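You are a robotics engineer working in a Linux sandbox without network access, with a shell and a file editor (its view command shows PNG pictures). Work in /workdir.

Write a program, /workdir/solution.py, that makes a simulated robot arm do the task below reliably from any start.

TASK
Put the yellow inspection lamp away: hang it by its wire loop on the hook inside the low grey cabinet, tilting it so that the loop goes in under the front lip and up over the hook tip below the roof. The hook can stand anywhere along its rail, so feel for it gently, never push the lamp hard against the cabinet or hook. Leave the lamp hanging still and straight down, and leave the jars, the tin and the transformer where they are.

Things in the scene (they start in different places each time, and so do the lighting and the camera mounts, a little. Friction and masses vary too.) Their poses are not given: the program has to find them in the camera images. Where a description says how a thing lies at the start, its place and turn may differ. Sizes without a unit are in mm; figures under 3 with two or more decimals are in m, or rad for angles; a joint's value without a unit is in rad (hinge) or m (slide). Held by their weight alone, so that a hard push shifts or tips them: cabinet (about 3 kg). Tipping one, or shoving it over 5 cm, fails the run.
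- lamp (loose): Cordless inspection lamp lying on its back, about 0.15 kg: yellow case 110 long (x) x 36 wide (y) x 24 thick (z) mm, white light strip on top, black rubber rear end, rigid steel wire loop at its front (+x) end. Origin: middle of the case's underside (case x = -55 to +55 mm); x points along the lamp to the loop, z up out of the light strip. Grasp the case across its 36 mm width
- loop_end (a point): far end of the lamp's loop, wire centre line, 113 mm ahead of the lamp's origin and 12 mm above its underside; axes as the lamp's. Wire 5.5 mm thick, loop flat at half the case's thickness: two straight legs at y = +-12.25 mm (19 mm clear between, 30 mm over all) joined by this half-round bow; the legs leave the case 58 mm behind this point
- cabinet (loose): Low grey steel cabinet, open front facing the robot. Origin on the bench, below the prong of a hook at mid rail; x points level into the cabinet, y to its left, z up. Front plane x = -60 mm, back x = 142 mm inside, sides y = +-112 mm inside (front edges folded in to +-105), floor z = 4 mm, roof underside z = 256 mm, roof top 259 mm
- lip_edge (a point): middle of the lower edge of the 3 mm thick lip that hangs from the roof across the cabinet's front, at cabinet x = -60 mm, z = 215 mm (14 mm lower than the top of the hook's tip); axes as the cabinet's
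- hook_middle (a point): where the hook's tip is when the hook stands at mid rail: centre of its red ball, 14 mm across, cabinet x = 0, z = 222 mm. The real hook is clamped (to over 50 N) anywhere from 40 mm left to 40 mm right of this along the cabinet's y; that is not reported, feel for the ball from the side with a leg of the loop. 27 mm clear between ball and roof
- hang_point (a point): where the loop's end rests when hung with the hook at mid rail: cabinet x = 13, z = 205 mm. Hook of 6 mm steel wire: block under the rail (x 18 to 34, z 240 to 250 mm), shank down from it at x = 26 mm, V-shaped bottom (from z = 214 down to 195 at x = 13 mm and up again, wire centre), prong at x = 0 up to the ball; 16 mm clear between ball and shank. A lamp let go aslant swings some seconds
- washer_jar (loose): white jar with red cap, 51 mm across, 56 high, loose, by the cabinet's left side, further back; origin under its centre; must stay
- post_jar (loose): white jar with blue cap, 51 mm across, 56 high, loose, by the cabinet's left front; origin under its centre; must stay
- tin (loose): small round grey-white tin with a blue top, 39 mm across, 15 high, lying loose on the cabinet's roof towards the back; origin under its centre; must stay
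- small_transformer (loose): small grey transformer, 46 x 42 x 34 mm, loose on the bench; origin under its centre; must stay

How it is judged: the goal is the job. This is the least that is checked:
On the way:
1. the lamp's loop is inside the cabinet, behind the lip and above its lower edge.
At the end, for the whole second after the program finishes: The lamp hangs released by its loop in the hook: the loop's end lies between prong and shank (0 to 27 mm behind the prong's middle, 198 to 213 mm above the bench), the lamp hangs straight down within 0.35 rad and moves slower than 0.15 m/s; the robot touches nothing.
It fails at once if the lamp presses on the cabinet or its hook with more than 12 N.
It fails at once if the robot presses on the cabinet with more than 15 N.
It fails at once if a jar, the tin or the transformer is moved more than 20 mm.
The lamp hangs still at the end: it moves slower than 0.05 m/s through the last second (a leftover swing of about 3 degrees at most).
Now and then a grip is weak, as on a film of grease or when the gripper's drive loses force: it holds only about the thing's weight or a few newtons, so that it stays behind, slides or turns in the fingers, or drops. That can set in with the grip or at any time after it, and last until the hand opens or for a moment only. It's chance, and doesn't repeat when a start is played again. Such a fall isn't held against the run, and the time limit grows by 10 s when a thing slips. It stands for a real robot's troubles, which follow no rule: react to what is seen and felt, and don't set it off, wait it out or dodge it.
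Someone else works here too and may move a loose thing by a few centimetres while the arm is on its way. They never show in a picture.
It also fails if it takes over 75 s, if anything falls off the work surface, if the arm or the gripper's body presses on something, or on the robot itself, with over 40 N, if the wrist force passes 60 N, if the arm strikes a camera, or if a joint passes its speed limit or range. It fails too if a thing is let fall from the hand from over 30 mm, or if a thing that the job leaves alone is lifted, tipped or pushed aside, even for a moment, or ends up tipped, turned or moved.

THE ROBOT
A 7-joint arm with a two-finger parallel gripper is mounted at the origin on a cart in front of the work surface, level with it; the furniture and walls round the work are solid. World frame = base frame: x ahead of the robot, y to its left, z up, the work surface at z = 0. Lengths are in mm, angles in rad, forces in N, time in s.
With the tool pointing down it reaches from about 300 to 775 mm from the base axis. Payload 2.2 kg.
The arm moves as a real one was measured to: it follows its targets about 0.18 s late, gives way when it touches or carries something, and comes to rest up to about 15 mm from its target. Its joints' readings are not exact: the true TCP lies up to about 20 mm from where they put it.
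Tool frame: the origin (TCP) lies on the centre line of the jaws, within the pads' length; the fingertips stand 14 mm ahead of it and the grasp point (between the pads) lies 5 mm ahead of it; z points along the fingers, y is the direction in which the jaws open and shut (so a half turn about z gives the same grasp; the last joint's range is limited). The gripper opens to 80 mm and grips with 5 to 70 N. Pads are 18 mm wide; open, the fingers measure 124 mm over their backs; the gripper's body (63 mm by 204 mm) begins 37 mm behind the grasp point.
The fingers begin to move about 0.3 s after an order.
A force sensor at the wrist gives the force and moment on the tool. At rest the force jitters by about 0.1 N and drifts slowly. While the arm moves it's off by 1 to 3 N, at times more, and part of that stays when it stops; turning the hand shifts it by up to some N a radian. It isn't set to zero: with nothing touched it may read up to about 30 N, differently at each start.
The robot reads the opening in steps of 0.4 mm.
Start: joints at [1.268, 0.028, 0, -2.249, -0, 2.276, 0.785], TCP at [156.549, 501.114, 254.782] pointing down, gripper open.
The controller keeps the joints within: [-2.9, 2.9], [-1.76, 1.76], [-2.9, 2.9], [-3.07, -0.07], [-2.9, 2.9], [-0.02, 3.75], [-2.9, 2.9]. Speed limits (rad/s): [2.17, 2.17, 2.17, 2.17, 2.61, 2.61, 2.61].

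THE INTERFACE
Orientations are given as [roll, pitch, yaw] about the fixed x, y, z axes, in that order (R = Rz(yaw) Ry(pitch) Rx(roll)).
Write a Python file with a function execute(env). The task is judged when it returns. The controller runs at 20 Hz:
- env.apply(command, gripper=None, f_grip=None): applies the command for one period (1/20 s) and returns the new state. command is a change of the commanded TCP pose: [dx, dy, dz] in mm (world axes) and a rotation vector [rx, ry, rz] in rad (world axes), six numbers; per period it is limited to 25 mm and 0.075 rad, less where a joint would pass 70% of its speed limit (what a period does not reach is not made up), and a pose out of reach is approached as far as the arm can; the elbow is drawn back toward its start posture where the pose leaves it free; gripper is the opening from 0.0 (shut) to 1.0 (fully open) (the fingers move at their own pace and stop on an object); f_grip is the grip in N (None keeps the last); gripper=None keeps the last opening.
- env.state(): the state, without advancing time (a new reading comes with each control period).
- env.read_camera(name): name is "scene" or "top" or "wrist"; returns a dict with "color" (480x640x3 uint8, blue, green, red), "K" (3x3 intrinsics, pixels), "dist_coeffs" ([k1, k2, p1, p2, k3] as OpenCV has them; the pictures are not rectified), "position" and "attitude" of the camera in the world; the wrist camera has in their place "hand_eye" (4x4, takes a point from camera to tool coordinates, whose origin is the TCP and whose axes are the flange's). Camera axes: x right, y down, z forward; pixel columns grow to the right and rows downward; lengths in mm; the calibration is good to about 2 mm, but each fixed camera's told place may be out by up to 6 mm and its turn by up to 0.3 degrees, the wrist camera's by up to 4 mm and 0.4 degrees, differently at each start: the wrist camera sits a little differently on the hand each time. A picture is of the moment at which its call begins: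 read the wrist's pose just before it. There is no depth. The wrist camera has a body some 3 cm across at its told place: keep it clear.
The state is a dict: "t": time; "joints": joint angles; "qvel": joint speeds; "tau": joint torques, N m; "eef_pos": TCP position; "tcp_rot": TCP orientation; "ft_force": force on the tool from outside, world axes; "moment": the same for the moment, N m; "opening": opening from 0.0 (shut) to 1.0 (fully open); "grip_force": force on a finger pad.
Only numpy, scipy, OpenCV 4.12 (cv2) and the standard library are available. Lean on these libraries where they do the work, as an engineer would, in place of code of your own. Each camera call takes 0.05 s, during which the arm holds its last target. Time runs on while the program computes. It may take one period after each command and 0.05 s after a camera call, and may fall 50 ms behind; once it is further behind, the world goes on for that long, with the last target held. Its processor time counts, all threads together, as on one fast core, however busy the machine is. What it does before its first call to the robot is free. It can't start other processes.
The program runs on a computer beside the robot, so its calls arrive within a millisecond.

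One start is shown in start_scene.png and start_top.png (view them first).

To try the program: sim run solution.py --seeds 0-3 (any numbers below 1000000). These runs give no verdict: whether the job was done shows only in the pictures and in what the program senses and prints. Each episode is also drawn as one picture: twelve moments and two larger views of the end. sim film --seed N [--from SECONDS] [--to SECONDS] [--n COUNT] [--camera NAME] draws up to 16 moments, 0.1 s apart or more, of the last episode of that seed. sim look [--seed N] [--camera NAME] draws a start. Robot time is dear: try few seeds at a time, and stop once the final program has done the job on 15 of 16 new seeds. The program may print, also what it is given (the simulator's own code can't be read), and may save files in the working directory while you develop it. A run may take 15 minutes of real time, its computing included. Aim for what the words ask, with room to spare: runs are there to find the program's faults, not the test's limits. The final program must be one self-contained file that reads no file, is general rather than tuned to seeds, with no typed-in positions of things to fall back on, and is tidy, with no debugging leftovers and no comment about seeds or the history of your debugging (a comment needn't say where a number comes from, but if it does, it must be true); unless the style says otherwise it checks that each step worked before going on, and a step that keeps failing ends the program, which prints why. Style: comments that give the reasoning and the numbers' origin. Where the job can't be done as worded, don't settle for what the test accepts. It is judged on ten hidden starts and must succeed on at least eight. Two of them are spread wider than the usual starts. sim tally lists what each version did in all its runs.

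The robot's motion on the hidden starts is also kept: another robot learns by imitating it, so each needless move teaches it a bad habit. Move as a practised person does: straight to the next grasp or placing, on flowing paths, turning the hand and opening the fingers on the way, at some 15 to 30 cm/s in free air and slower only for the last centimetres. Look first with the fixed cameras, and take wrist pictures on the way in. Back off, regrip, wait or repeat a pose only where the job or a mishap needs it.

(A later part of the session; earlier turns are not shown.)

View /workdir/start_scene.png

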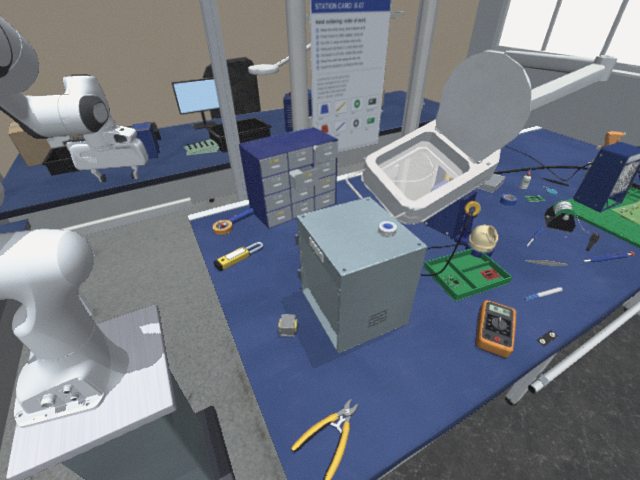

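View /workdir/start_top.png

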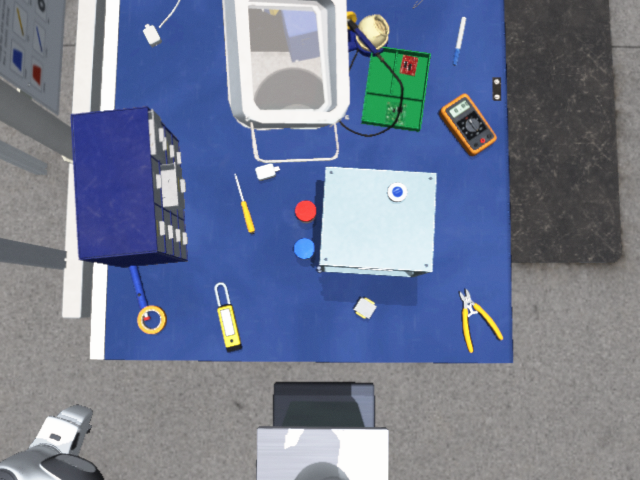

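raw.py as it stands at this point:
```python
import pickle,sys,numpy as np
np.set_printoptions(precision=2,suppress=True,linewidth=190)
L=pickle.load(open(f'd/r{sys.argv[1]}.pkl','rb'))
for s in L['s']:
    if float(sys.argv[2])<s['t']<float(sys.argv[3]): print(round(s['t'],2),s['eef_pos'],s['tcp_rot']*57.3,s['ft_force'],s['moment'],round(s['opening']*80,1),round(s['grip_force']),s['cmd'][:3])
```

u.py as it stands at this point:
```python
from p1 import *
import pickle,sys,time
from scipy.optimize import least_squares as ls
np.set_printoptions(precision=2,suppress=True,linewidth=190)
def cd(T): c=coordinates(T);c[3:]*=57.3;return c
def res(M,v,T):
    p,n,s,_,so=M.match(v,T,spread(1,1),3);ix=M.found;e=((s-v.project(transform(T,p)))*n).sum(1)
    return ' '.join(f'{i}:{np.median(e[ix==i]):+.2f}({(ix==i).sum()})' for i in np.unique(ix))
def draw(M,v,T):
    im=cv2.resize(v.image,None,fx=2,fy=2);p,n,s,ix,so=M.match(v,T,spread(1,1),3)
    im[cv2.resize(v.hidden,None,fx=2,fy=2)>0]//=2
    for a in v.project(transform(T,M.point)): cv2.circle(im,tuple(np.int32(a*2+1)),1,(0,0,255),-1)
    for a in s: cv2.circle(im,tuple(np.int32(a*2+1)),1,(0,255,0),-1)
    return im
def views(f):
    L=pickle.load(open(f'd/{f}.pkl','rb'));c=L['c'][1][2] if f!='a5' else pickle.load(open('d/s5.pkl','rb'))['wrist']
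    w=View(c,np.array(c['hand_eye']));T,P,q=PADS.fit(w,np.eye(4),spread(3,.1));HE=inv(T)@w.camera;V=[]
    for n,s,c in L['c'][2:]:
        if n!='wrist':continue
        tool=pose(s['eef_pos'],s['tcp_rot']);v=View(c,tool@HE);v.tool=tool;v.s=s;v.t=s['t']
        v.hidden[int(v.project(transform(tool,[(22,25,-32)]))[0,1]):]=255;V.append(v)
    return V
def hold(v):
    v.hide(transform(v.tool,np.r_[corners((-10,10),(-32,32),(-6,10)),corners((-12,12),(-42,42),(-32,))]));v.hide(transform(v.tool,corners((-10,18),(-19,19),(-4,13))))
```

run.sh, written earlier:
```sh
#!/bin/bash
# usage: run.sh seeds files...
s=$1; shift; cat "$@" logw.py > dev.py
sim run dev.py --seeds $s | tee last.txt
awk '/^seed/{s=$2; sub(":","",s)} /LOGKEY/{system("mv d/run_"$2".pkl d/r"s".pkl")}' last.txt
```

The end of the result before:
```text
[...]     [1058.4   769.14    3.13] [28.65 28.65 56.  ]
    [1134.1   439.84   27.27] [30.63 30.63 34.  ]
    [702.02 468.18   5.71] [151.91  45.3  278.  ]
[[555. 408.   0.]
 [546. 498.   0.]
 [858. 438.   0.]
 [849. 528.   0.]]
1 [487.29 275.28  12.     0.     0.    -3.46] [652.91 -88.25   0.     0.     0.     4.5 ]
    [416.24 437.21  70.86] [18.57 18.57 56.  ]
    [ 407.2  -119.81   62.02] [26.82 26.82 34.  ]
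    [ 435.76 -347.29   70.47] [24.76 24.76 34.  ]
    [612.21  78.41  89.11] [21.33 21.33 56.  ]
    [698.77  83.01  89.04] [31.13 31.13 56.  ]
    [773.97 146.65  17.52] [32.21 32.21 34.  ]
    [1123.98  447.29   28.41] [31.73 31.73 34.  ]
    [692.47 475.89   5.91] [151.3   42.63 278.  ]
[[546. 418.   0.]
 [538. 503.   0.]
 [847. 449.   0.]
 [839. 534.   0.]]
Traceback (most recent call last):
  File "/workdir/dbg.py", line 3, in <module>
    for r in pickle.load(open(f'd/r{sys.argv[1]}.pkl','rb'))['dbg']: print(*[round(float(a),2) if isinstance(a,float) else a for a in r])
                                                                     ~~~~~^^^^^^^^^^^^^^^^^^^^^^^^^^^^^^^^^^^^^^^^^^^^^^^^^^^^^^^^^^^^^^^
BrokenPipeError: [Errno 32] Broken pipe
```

```bash
cd /workdir; python3 raw.py 0 14.75 15.7; cat > e3.py <<'E'

def execute(env):
    j=Job(env);j.pick_up();j.hang();a=j.arm
    go=lambda x,z,y=0,w=None,s=15,t=1:a.follow(j.hook_frames,[(j.loop_at((x,z),y,TILT_RELEASE),s)],w,t)
    def probe(x,z,y=0):
        for i in range(5):a.step()
        a.tare();r=go(x,z,y,lambda _:norm(j.loop_force())>1,7);print((x,z,y),r,j.loop_position()-j.hook_y*Y,j.loop_force(),a.load[:3]@j.cabinet.T[:3,:3]);return j.loop_position()
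    go(15,222);p=probe(3,222);go(15,222);q=probe(28,222);c=(p[0]+q[0])/2-15
    go(13+c,213);probe(13+c,195)
E
./run.sh 4 p1.py p2.py p3.py e3.py
```

```text
14.8 [478.22 248.76  27.16] [ 179.89  -33.1  -167.29] [ 0.2   1.55 -6.71] [ 0.24 -1.07  0.  ] 35.4 65 [-0.06 -0.13 -0.06]
14.85 [478.2  248.78  27.14] [ 179.86  -33.11 -167.29] [ 0.3   1.55 -6.29] [ 0.22 -1.04 -0.01] 35.4 65 [-0.05 -0.12 -0.15]
14.95 [478.21 248.76  27.15] [ 179.82  -33.11 -167.29] [ 0.24  1.53 -6.35] [ 0.21 -1.03 -0.01] 35.4 65 [-0.63 -0.2   1.62]
15.0 [478.2  248.71  27.14] [ 179.81  -33.13 -167.29] [ 0.06  1.4  -6.05] [ 0.17 -0.95 -0.03] 35.8 18 [-0.64  0.09  3.17]
15.05 [478.21 248.74  27.19] [ 179.8   -33.13 -167.29] [ 0.13  1.06 -6.06] [ 0.13 -0.99  0.01] 35.8 12 [-0.91  0.28  4.67]
15.1 [478.2  248.77  27.2 ] [ 179.79  -33.13 -167.28] [ 0.18  1.22 -6.77] [ 0.14 -1.07  0.  ] 35.8 12 [-1.18  0.25  5.94]
15.2 [478.49 249.59  28.34] [ 179.71  -33.02 -167.2 ] [-0.01  0.97 -7.39] [ 0.19 -1.08 -0.01] 35.8 12 [-2.29  0.33 11.7 ]
15.25 [479.   250.45  29.97] [ 179.62  -32.87 -167.11] [-1.97  0.38 -8.88] [ 0.07 -1.    0.18] 35.8 12 [-1.3   0.2   6.89]
15.3 [479.08 251.24  32.65] [ 179.53  -32.69 -167.01] [-1.85  0.33 -9.16] [ 0.12 -1.05  0.11] 35.8 12 [-1.44  0.08  7.41]
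15.35 [479.1  252.07  36.91] [ 179.41  -32.43 -166.89] [-0.58  0.34 -9.79] [ 0.15 -1.09  0.05] 35.8 12 [-1.32  0.02  7.5 ]
15.45 [479.58 253.83  50.07] [ 179.11  -31.58 -166.62] [ 0.6   2.37 -6.74] [ 0.21 -1.07 -0.03] 35.8 12 [-2.18 -0.05 10.61]
15.5 [480.01 254.62  57.67] [ 178.95  -31.02 -166.49] [ 0.33  1.17 -6.95] [ 0.22 -1.05 -0.03] 35.4 12 [-1.25 -0.16  5.87]
15.55 [480.55 255.42  65.24] [ 178.78  -30.17 -166.38] [ 0.03  0.51 -7.35] [ 0.19 -0.96  0.  ] 31.7 0 [-1.05 -0.34  4.82]
15.6 [480.92 256.02  72.93] [ 178.58  -29.14 -166.29] [ 1.22  1.1  -6.18] [ 0.21 -0.93 -0.03] 21.8 0 [-1.05 -0.96  3.97]
15.65 [480.84 256.32  80.4 ] [ 178.41  -28.07 -166.2 ] [ 1.22  0.38 -6.75] [ 0.22 -0.89 -0.04] 12.2 0 [ 12.08   5.3  -21.23]
seed 4: ran (26.5 s)
  peaks (forces smoothed over 0.04 s; joint_speed as a share of its limit): {'wrist_N': 2.77, 'joint_speed': 0.64}
  printed:
    (3, 222, 0) False [ 13.5    0.62 222.5 ] [ 0.6  -0.12  1.1 ] [ 2.33 -0.24  0.12]
    (28, 222, 0) False [ 14.32   0.49 223.33] [-0.57 -0.2  -1.05] [-2.11 -0.01 -0.44]
    (np.float64(11.910912647367258), 195, 0) False [ 12.36  -0.13 210.3 ] [0.62 0.13 1.14] [1.4  0.44 0.62]
    LOGKEY 489517
seed 4 drawn, picture: /workdir/pics/film_19_4.png
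1 run
```

```bash
cd /workdir; cat > t9.py <<'E'
from u import *
R=[]
for f in('r0','r1','r3','r4','b2'):
    L=pickle.load(open(f'd/{f}.pkl','rb'));V=views(f);G=[]
    for r in L['dbg']:
        if r[1]=='lamp':
            v=[v for v in V if abs(v.t+.05-r[0])<.03]
            if not v:continue
            if G and r[0]-G[-1][0].t>.5: R.append(G);G=[]
            G.append((v[0],pose(r[2][:3],rad(r[2][3:]))))
    R.append(G)
R=[G for G in R if len(G)>=5 and G[0][0].tool[2,3]>120];print([len(G) for G in R])
p=np.array([-55.5,-43,55,3,18,12,3.])
def pts(M,v,T):
    eye=transform(inv(T),v.camera[:3,3]);a=np.cross(M.along,M.point-eye);a/=norm(a,axis=1,keepdims=True);a*=np.where((a*M.faces.sum(1)).sum(1,keepdims=True)<0,-1,1);return M.point+a*M.radius[:,None]
O=[]
for i,G in enumerate(R):
    for v,T in G:
        P,n,s,_,_=LAMP.match(v,T,spread(1,1),3);A=pts(LAMP,v,T);ix=[np.argmin(norm(A-x,axis=1)) for x in P];O.append((i,v,T,np.array(ix),n,s))
NP=10
def f(x,pr=False):
    M=lamp_edges(*(p+x[:7]));E=[];b=np.where(M.cue==yellowness,x[7],np.where(M.cue==greyness,x[8],x[9]))
    for k,(i,v,T,ix,n,s) in enumerate(O):
        T0=moved(R[i][1][1],x[NP+6*i:NP+6+6*i]*[1,1,1,.01,.01,.01]);j=x[NP+6*len(R)+3*k:][:3]
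        T=moved(T0,np.r_[j,0,0,0]);e=((v.project(transform(T,pts(M,v,T)[ix]))-s)*n).sum(1)+b[ix];E+=[e,j*[.3,.3,1]]
        if pr and i<3:print(i,round(v.tool[2,3]),cd(T0),j,e.std().round(2))
    return np.concatenate(E+[x[:NP]*[.3,.3,3,.1,.3,.5,.1,.3,.3,.3]])
r=ls(f,np.zeros(NP+6*len(R)+3*len(O)),loss='soft_l1',f_scale=.5,max_nfev=15);print(p+r.x[:7],r.x[7:NP]);f(r.x,True)
E
OMP_NUM_THREADS=2 python3 t9.py
```

```text
[7, 5, 7, 7, 7, 6]
[-53.93 -41.71  54.98   4.75  17.61  11.4    6.37] [0.72 0.3  2.66]
0 186 [515.13 250.88  22.32  -0.67  -1.72  14.16] [1.07 1.33 0.62] 0.1
0 172 [515.13 250.88  22.32  -0.67  -1.72  14.16] [0.74 0.5  0.42] 0.12
0 162 [515.13 250.88  22.32  -0.67  -1.72  14.16] [ 0.63 -0.06  0.05] 0.13
0 144 [515.13 250.88  22.32  -0.67  -1.72  14.16] [ 0.32 -0.16 -0.26] 0.1
0 107 [515.13 250.88  22.32  -0.67  -1.72  14.16] [-0.43 -0.3  -0.08] 0.1
0 66 [515.13 250.88  22.32  -0.67  -1.72  14.16] [-1.12 -0.44 -0.15] 0.09
0 47 [515.13 250.88  22.32  -0.67  -1.72  14.16] [-1.55 -0.62 -0.38] 0.09
1 172 [515.98 256.18  22.36  -0.55  -1.63  12.64] [1.57 0.25 0.25] 0.12
1 141 [515.98 256.18  22.36  -0.55  -1.63  12.64] [0.57 0.31 0.21] 0.08
1 111 [515.98 256.18  22.36  -0.55  -1.63  12.64] [-0.16  0.12  0.03] 0.07
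1 76 [515.98 256.18  22.36  -0.55  -1.63  12.64] [-0.66 -0.26 -0.16] 0.08
1 50 [515.98 256.18  22.36  -0.55  -1.63  12.64] [-1.1  -0.43 -0.36] 0.08
2 186 [504.59 266.82  22.54  -0.31  -1.72  -2.66] [0.83 2.34 0.89] 0.25
2 170 [504.59 266.82  22.54  -0.31  -1.72  -2.66] [0.59 1.16 0.85] 0.12
2 160 [504.59 266.82  22.54  -0.31  -1.72  -2.66] [0.7  0.21 0.01] 0.13
2 137 [504.59 266.82  22.54  -0.31  -1.72  -2.66] [ 0.4  -0.3  -0.12] 0.13
2 96 [504.59 266.82  22.54  -0.31  -1.72  -2.66] [-0.43 -0.66 -0.28] 0.09
2 60 [504.59 266.82  22.54  -0.31  -1.72  -2.66] [-0.97 -0.79 -0.6 ] 0.06
2 46 [504.59 266.82  22.54  -0.31  -1.72  -2.66] [-1.42 -1.06 -0.14] 0.08
```

```bash
cd /workdir; wc p1.py p2.py p3.py; cat p1.py
```

```bash
cd /workdir; cat p2.py; cat logw.py run.sh summ.py ed.py
```

```bash
cd /workdir; head -c 28000 p3.py
```

```bash
cd /workdir; tail -c +28001 p3.py; cat u.py t8.py t9.py
```

View /workdir/start_scene.png

View /workdir/start_top.png

```text
  405  2859 20743 p1.py
  142   904  7257 p2.py
  624  3929 31392 p3.py
 1171  7692 59392 total
"""Hang the inspection lamp by its loop on the hook inside the cabinet.

Plan: find lamp and cabinet from above, refine each with wrist pictures on the way in, take
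the lamp by its rear end, push the loop up under the lip, feel for the ball from the left, lift
the loop over it, lower it into the V, let go, and watch until the lamp hangs still.

Why this grasp: the gripper's body (204 mm) cannot enter the cabinet (210 mm) off centre, so the
hand stays outside and holds the lamp as far from the loop as it can. Joint 6 cannot tip the hand
much more than 30 degrees this low and near, so the hand leans towards the loop when it grasps and
is nearly upright when the lamp points upward. The wrist camera would then meet the lip, so the
hand is turned with the camera on the robot's side.

Lengths are in mm, angles in rad, forces in N. Poses are 4x4 matrices. The lamp's frame here is
the task's, moved up to half the case's thickness, so that it also fits a lamp lying face down.
"""
import itertools

import cv2
import numpy as np
from scipy.interpolate import CubicHermiteSpline, PchipInterpolator
from scipy.ndimage import gaussian_filter1d
from scipy.spatial.transform import Rotation

cv2.setNumThreads(1)  # the processor time of all threads counts against the control period
inv, norm, rad = np.linalg.inv, np.linalg.norm, np.radians
X, Y, Z = np.eye(3)

# Sizes from the task's description.
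PERIOD = 0.05
LOOP_END = np.array([113.0, 0.0, 0.0])  # in the lamp's frame
FRONT, BACK, SIDE, ROOF = -60.0, 145.0, 115.0, 259.0  # cabinet outside: inside plus 3 mm of sheet
BALL_Z = 222.0
RAIL = 40.0  # the hook's travel to either side
HANG_X, HANG_Z = 13.0, 205.0
LEG_TO_BALL = 12.25 + 2.75 + 7.0  # loop's axis to ball's centre when a leg touches it from outside


class Failure(Exception):
    """A step did not work; the message says why."""


class Slipped(Failure):
    """The lamp is no longer held as it was grasped."""


# ---------------------------------------------------------------- poses

def pose(position=(0, 0, 0), rpy=(0, 0, 0)):
    T = np.eye(4)
    T[:3, :3] = Rotation.from_euler("xyz", rpy).as_matrix()
    T[:3, 3] = position
    return T


def coordinates(T):
    """[x, y, z, roll, pitch, yaw] of a pose."""
    return np.r_[T[:3, 3], Rotation.from_matrix(T[:3, :3]).as_euler("xyz")]


def transform(T, points):
    return np.asarray(points, float) @ T[:3, :3].T + T[:3, 3]


def moved(T, change):
    """T shifted by change[:3] and turned about its own origin by the rotation vector change[3:]."""
    out = T.copy()
    out[:3, :3] = Rotation.from_rotvec(change[3:]).as_matrix() @ T[:3, :3]
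    out[:3, 3] += change[:3]
    return out


def difference(A, B):
    """The change for which moved(B, change) is A."""
    return np.r_[A[:3, 3] - B[:3, 3], Rotation.from_matrix(A[:3, :3] @ B[:3, :3].T).as_rotvec()]


def limited(change, shift, turn):
    return change / np.repeat([max(1.0, norm(change[:3]) / shift), max(1.0, norm(change[3:]) / turn)], 3)


def bearing(T):
    """Direction in which a pose lies from the robot's base."""
    return np.arctan2(T[1, 3], T[0, 3])


def wrapped(angle):
    return (angle + np.pi) % (2 * np.pi) - np.pi


def corners(xs, ys, zs):
    return np.array(list(itertools.product(xs, ys, zs)), float)


def spread(shift, turn):
    """Covariance of a pose from standard deviations in mm and degrees (one or three of each)."""
    return np.diag(np.r_[np.broadcast_to(shift, 3), rad(np.broadcast_to(turn, 3))] ** 2)


# ---------------------------------------------------------------- pictures

class View:
    """A picture together with the pose of the camera that took it."""

    def __init__(self, shot, camera):
        self.shot, self.image, self.camera = shot, shot["color"], camera
        self.K = np.array(shot["K"], float)
        self.distortion = np.array(shot["dist_coeffs"], float)
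        self.hidden = np.zeros(self.image.shape[:2], np.uint8)  # pixels that the hand covers

    def relative_to(self, T):
        """The same picture with coordinates in the frame T."""
        view = View(self.shot, inv(T) @ self.camera)
        view.hidden = self.hidden
        return view

    def project(self, points):
        local = transform(inv(self.camera), points)
        # Far outside the picture the distortion polynomial folds back, so such points are held off.
        flat = np.clip(local[..., :2] / np.maximum(local[..., 2:], 1.0), -1.3, 1.3)
        # Written out because cv2.projectPoints also builds a Jacobian, too slow for whole grids.
        k1, k2, p1, p2, k3 = self.distortion
        r2 = (flat ** 2).sum(-1, keepdims=True)
        scale = 1 + r2 * (k1 + r2 * (k2 + r2 * k3)) + 2 * (flat @ [[p2], [p1]])
        return (flat * scale + r2 * [p2, p1]) * np.diag(self.K)[:2] + self.K[:2, 2]

    def on_plane(self, pixels, z):
        """World x, y at which the pixels' rays reach the height z."""
        flat = cv2.undistortPoints(np.float64(pixels).reshape(-1, 1, 2), self.K, self.distortion)
        rays = np.c_[flat.reshape(-1, 2), np.ones(len(flat))] @ self.camera[:3, :3].T
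        eye = self.camera[:3, 3]
        return np.float32(eye[:2] + rays[:, :2] * (z - eye[2]) / np.minimum(rays[:, 2:], -1e-3))

    def colours(self, pixels):
        return cv2.remap(self.image, np.float32(pixels), None, cv2.INTER_LINEAR).astype(np.float32)

    def shows(self, pixels):
        return cv2.remap(self.hidden, np.float32(pixels), None, cv2.INTER_LINEAR, borderValue=255) == 0

    def hide(self, points):
        hull = cv2.convexHull(np.int32(self.project(points)))
        cv2.fillConvexPoly(self.hidden, hull, 255)

    def yellow(self):
        """The lamp's lemon yellow; the orange of tape and multimeter lies below this hue."""
        return cv2.inRange(cv2.cvtColor(self.image, cv2.COLOR_BGR2HSV), (20, 80, 50), (38, 255, 255))


# What changes across an edge. Each cue is scaled so that a true edge is a step of the order of 1.
# The signed ones fall from inside to outside, and the first two hardly respond to shadows.
def yellowness(bgr):
    return (bgr[..., 2] - bgr[..., 0]) / 150


def greyness(bgr):
    return 3 * (bgr[..., 2] - bgr[..., 0]) / (bgr[..., 2] + bgr[..., 0] + 10)  # the mat is blue


def darkness(bgr):
    return -np.sqrt(bgr.max(-1)) / 4


def shade(bgr):
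    return 4 * np.log(bgr.sum(-1) + 30)  # unsigned: either face of a fold may be the lighter


class Edges:
    """Straight edges of a thing, as sample points. An edge is (start, end, cue, faces, radius).
    With one face normal, it only tells which side is outside. With two, the edge counts only where
    it forms the thing's outline. An edge with a radius is a rounded one, given by its axis.
    in_sight(points, eye), if given, tells which samples the thing does not hide itself."""

    def __init__(self, edges, spacing, in_sight=None):
        rows = []
        for index, (start, end, cue, faces, radius) in enumerate(edges):
            line = np.subtract(end, start)
            for share in np.linspace(0, 1, max(4, int(norm(line) / spacing))):
                rows.append((start + share * line, line / norm(line), (faces[0], faces[-1]), radius, cue, index))
        self.point, self.along, self.faces, self.radius, self.cue, self.index = map(np.array, zip(*rows))
        self.in_sight = in_sight

    @staticmethod
    def linearise(view, T, points, normal):
        """The points' pixels, and how far a change of the pose moves them along the normals."""
        nudges = np.diag([0.1] * 3 + [1e-3] * 3)
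        pixels = view.project([transform(moved(T, nudge), points) for nudge in (np.zeros(6), *nudges)])
        return pixels[0], ((pixels[1:] - pixels[0]) * normal).sum(-1).T / np.diag(nudges)

    def match(self, view, T, covariance, reach):
        """Search across every visible sample, as far as the pose's uncertainty calls for but at most
        `reach` pixels. Returns the points found, their normals, pixels and search widths in the
        picture, and how many were sought."""
        eye = transform(inv(T), view.camera[:3, 3])
        across = np.cross(self.along, self.point - eye)
        across /= norm(across, axis=1, keepdims=True)
        across *= np.where((across * self.faces.sum(1)).sum(1, keepdims=True) < 0, -1, 1)
        sought = (across[:, None] * self.faces).sum(2).min(1) >= 0
        if self.in_sight:
            sought &= self.in_sight(self.point, eye)
        points = self.point + across * self.radius[:, None]
        pixels, ahead, beside = view.project(transform(T, [points, points + self.along, points + across]))
        tangent = (ahead - pixels) / (norm(ahead - pixels, axis=1, keepdims=True) + 1e-9)
        normal = tangent[:, ::-1] * [1, -1]
        normal *= np.sign((normal * (beside - pixels)).sum(1, keepdims=True))
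        J = self.linearise(view, T, points, normal)[1]
        width = np.minimum(reach, 3 + 3 * np.sqrt(((J @ covariance) * J).sum(1)))

        steps = np.arange(-reach - 2, reach + 3)
        scan = pixels[:, None] + normal[:, None] * steps[:, None]
        colours = sum(view.colours(scan + k * tangent[:, None]) for k in (-1.5, 0, 1.5)) / 3
        slope = np.zeros(scan.shape[:2])
        for cue in set(self.cue):
            rows = self.cue == cue
            fall = -gaussian_filter1d(cue(colours[rows]), 0.9, axis=1, order=1, mode="nearest")
            slope[rows] = np.abs(fall) if cue is shade else fall
        shown = cv2.erode(np.uint8(view.shows(scan)), np.ones((1, 5), np.uint8)) > 0
        sought &= shown[:, reach + 2]
        merit = slope * shown * np.maximum(0, 1 - (steps / (width[:, None] + 1)) ** 2)
        rows, peak = np.arange(len(scan)), merit[:, 1:-1].argmax(1) + 1
        before, top, after = (slope[rows, peak + k] for k in (-1, 0, 1))
        found = sought & (merit[rows, peak] > 0) & (top > 0.08) & (top >= before) & (top >= after)
        offset = steps[peak] + 0.5 * (after - before) / np.maximum(2 * top - before - after, 1e-6)
        seen = pixels + normal * offset[:, None]
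        self.found = self.index[found]  #DEV
        return points[found], normal[found], seen[found], width[found], sought.sum()

    def fit(self, view, guess, covariance):
        """Robust Gauss-Newton fit of the pose with the guess as prior (a Kalman update). Returns
        the pose, its covariance and the share of the samples sought that lie on a picture edge."""
        noise = 1.2  # pixels: more than one sample's scatter, since neighbours err together
        T, prior = guess, inv(covariance)
        for reach in (36, 10, 3):
            points, normal, seen, width, sought = self.match(view, T, covariance, reach)
            if len(points) < 12:
                return guess, covariance, 0.0
            for tolerance in (width / 2, width / 4, width / 6):
                pixels, J = self.linearise(view, T, points, normal)
                error = ((pixels - seen) * normal).sum(1)
                weight = 1 / (1 + (error / tolerance) ** 2) / noise ** 2
                information = prior + (J.T * weight) @ J
                pull = (J.T * weight) @ error + prior @ difference(T, guess)
                T = moved(T, -np.linalg.solve(information, pull))
        return T, inv(information), np.sum(np.abs(error) < 1.5) / sought


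def pad_edges():
    """The dark pads of the open fingers in the tool frame, as measured in wrist pictures."""
    edges = []
    for s in (-1, 1):
        edges += [((8.6, s * 49.1, 7.5), (8.7, s * 48.9, -4), darkness, [s * Y], 0),
                  ((7, s * 47.8, -5.55), (-7, s * 47.8, -5.55), darkness, [s * Y], 0),
                  ((8.55, s * 42, 9.2), (8.55, s * 48, 9.2), darkness, [X], 0),
                  ((-8.75, s * 42, -5.55), (-8.75, s * 47, -5.55), darkness, [-X], 0)]
    return Edges(edges, 1.0)


RUBBER_END, RUBBER_SEAM, CASE_END = -55.5, -43.0, 55.0  # along the lamp; rubber measured in pictures


def lamp_edges(RUBBER_END=RUBBER_END, RUBBER_SEAM=RUBBER_SEAM, CASE_END=CASE_END, r=3.0, w=18, h=12, rr=3.0):
    """Outline of the yellow case, the black rubber end and the loop, and the rubber's seam."""
    edges = [((RUBBER_SEAM, -13, h), (RUBBER_SEAM, 13, h), yellowness, [-X], 0)]
    for s in (-1, 1):
        z = s * (12 - r)
        edges += [((CASE_END - r, -13, z), (CASE_END - r, 13, z), yellowness, [X, s * Z], r),
                  ((RUBBER_END + rr, -12, s * (h - rr)), (RUBBER_END + rr, 12, s * (h - rr)), darkness, [-X, s * Z], rr)]
        for t in (-1, 1):
            edges += [((-35, t * (w - r), z), (50, t * (w - r), z), yellowness, [t * Y, s * Z], r),
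                      ((64, s * 12.25, 0), (100, s * 12.25, 0), greyness, [t * Y], 2.75)]
    return Edges(edges, 1.5)


def cabinet_edges():
    """The cabinet's outline on the mat and the folds inside it. The front edges are rounded and
    show up to 1 mm behind the front plane (measured in wrist pictures against the folds)."""
    edges = [((-59.5, -110, 0), (-59.5, 110, 0), greyness, [-Z], 0),
             ((-57, SIDE, 0), (BACK, SIDE, 0), greyness, [Y, -Z], 0),
             ((142, -105, 4), (142, 105, 4), shade, [Z], 0)]
    for s in (-1, 1):
        edges += [((-59, s * SIDE, 3), (-59, s * SIDE, 200), greyness, [s * Y, -X], 0),
                  ((-50, s * 112, 4), (135, s * 112, 4), shade, [Y], 0),
                  ((142, s * 112, 10), (142, s * 112, 150), shade, [Y], 0)]

    def in_sight(points, eye):  # the inside shows only between the folded front edges
        y = eye[1] + (points[:, 1] - eye[1]) * (FRONT - eye[0]) / (points[:, 0] - eye[0])
        return (np.abs(y) < 101) | (points[:, 0] < -58) | (points[:, 1] >= SIDE)

    return Edges(edges, 4.0, in_sight)


PADS, LAMP, CABINET = pad_edges(), lamp_edges(), cabinet_edges()


def find_lamp(view, bench=0.0):
    """The lamp on the bench, from a yellow patch of its size: (pose, whether it lies on its narrow
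    side), or None if it does not show whole."""
    mask = cv2.morphologyEx(view.yellow(), cv2.MORPH_CLOSE, np.ones((3, 3), np.uint8))
    best, best_fill = None, 0.78  # the pliers' and screwdriver's handles fill their rectangles less
    for contour in cv2.findContours(mask, cv2.RETR_EXTERNAL, cv2.CHAIN_APPROX_NONE)[0]:
        if len(contour) < 50:
            continue
        outline = view.on_plane(contour, bench + 21)  # where the rounded case is widest
        centre, (length, width), angle = cv2.minAreaRect(outline)
        if length < width:
            length, width, angle = width, length, angle + 90
        if 84 < length < 122 and 20 < width < 56 and cv2.contourArea(outline) > best_fill * length * width:
            best_fill, best = cv2.contourArea(outline) / (length * width), (centre, rad(angle), width)
    if best is None:
        return None
    centre, yaw, width = best
    ends = [pose((*centre, bench + 12), (0, 0, heading)) @ pose(-X * (CASE_END + RUBBER_SEAM) / 2)
            for heading in (yaw, yaw + np.pi)]
    # The rear is the end where black rubber, not the blue mat, adjoins the yellow.
    rubber = corners((-52, -50, -48), (-5, 0, 5), (10,))
    probes = view.project([transform(T, rubber) for T in ends])
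    if not view.shows(probes).all():
        return None
    lamp = ends[view.colours(probes).max(-1).mean(1).argmin()]
    return lamp, width < 31  # between the case's thickness and its width


def find_cabinet(view):
    """Pose of the cabinet from its roof in the top picture: a light grey rectangle of known size."""
    def roof_pixels(T, xs, ys):
        x, y = np.meshgrid(xs, ys, indexing="ij")
        return np.float32(view.project(transform(T, np.dstack([x, y, np.full_like(x, ROOF)]))))

    # Roughly: the greyest roof-sized square over the part of the bench that the arm can reach.
    xs, ys = np.arange(360.0, 920, 8), np.arange(-520.0, 330, 8)
    grey = cv2.inRange(cv2.cvtColor(view.image, cv2.COLOR_BGR2HSV), (0, 0, 85), (180, 70, 255))
    grey = cv2.remap(grey, roof_pixels(np.eye(4), xs, ys), None, cv2.INTER_NEAREST)
    cover = cv2.blur(grey / 255, (27, 25), borderType=cv2.BORDER_CONSTANT)
    i, j = np.unravel_index(cover.argmax(), cover.shape)
    if cover[i, j] < 0.7:
        raise Failure("the top camera does not show the cabinet")
    # Finely: the turn at which two pairs of opposite brightness steps lie the roof's size apart.
    cell, half = 2.5, 72
    grid = np.arange(-half, half + 1) * cell
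    red = view.colours(roof_pixels(pose((xs[i], ys[j], 0)), grid, grid))[..., 2].copy()
    depth, width = round((BACK - FRONT) / cell), round(2 * SIDE / cell)
    candidates = []
    for degrees in np.arange(-40, 40.1, 0.5):
        turned = cv2.warpAffine(red, cv2.getRotationMatrix2D((half, half), -degrees, 1), red.shape)
        along, across = np.gradient(turned[:, 36:-36].mean(1)), np.gradient(turned[40:-40].mean(0))
        along, across = along[:-depth] - along[depth:], across[:-width] - across[width:]
        candidates.append((along.max() + across.max(), degrees, grid[along.argmax()], grid[across.argmax()]))
    _, degrees, front, right = max(candidates)
    return pose((xs[i], ys[j], 0), (0, 0, rad(degrees))) @ pose((front - FRONT, right + SIDE, 0))


def search_cabinet(view, guess):
    """Shift the guess over the bench until the picture is grey just inside the cabinet's front
    and blue just outside it. This covers the arm's own error and a cabinet that has been moved."""
    ys, zs = np.linspace(-108, 108, 16), np.linspace(4, 40, 6)
    inside = np.r_[corners((FRONT + 3,), ys, (2,)), corners((FRONT,), (4 - SIDE, SIDE - 4), zs)]
    outside = np.r_[corners((FRONT - 5,), ys, (0,)), corners((FRONT,), (-4 - SIDE,), zs),
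                    corners(FRONT + zs, (SIDE + 4,), (0,))]
    shifts = corners(np.arange(-60, 61, 4), np.arange(-60, 61, 4), (0,))
    pixels = [view.project(transform(guess, shifts[:, None] + points)) for points in (inside, outside)]
    contrast = np.clip(greyness(view.colours(pixels[0])) - greyness(view.colours(pixels[1])), -0.5, 0.5)
    score = (contrast * (view.shows(pixels[0]) & view.shows(pixels[1]))).sum(1)
    return guess @ pose(shifts[np.argmax(score - 0.01 * norm(shifts, axis=1))])  # ties go to the nearest


def find_drawers(view):
    """The navy drawer box beside the lamp, which the leaning wrist has to miss, as a list of none
    or one (pose, lower corner, upper corner)."""
    height = 278.0  # triangulated with the two fixed cameras
    blue, green, red = cv2.split(cv2.blur(view.image, (3, 3)).astype(np.float32))
    # blue * red / green^2 hardly depends on the light: about 1.8 on the box and 1.2 on the mat.
    navy = np.uint8((blue > 1.3 * green) & (blue * red > 1.48 * green ** 2))
    navy = cv2.morphologyEx(navy, cv2.MORPH_CLOSE, np.ones((3, 3), np.uint8))
    navy = cv2.morphologyEx(navy, cv2.MORPH_OPEN, np.ones((25, 25), np.uint8))  # drops pens and caps
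    patches = cv2.findContours(navy, cv2.RETR_EXTERNAL, cv2.CHAIN_APPROX_SIMPLE)[0]
    if not patches:
        return []
    # The outline takes in side walls too. What it covers both at the bench and at the top is the box.
    outline = cv2.convexHull(max(patches, key=cv2.contourArea))
    area, footprint = cv2.intersectConvexConvex(*(cv2.convexHull(view.on_plane(outline, z)) for z in (0, height)))
    if area <= 0:
        return []
    centre, (a, b), angle = cv2.minAreaRect(footprint)
    return [(pose((*centre, 0), (0, 0, rad(angle))), (-a / 2, -b / 2, 0), (a / 2, b / 2, height))]


def find_clutter(view, lamp, cabinet):
    """Mask of the bare mat (counting the lamp's own place), and boxes round the jars and the
    transformer: the patches of their size that are not mat."""
    def outline(T, *ranges):
        return cv2.convexHull(np.int32(view.project(transform(T, corners(*ranges)))))

    blue, green, red = cv2.split(cv2.blur(view.image, (3, 3)).astype(np.float32))
    mat = np.uint8((blue > 1.25 * green) & (red > 0.6 * green) & (red < green))  # the blue cap has less red
    cv2.fillConvexPoly(mat, outline(lamp, (-62, 122), (-24, 24), (-12, 12)), 1)
    things = cv2.fillConvexPoly(1 - mat, outline(cabinet, (FRONT, BACK), (-SIDE, SIDE + 8), (0, ROOF)), 0)
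    things = cv2.morphologyEx(things, cv2.MORPH_OPEN, cv2.getStructuringElement(cv2.MORPH_ELLIPSE, (11, 11)))
    boxes = []
    for contour in cv2.findContours(things, cv2.RETR_LIST, cv2.CHAIN_APPROX_SIMPLE)[0]:
        column, row = np.int32(contour.mean((0, 1)))
        colour = view.image[row, column]
        height = 56 if colour.max() > 1.6 * colour.min() else 34  # a jar's coloured cap, or grey iron
        centre, (a, b), angle = cv2.minAreaRect(view.on_plane(contour, height))
        if 30 < max(a, b) < 70:
            half = max(a, b) / 2 + 1
            boxes.append((pose((*centre, 0), (0, 0, rad(angle))), (-half, -half, 0), (half, half, height)))
    return mat, boxes
```

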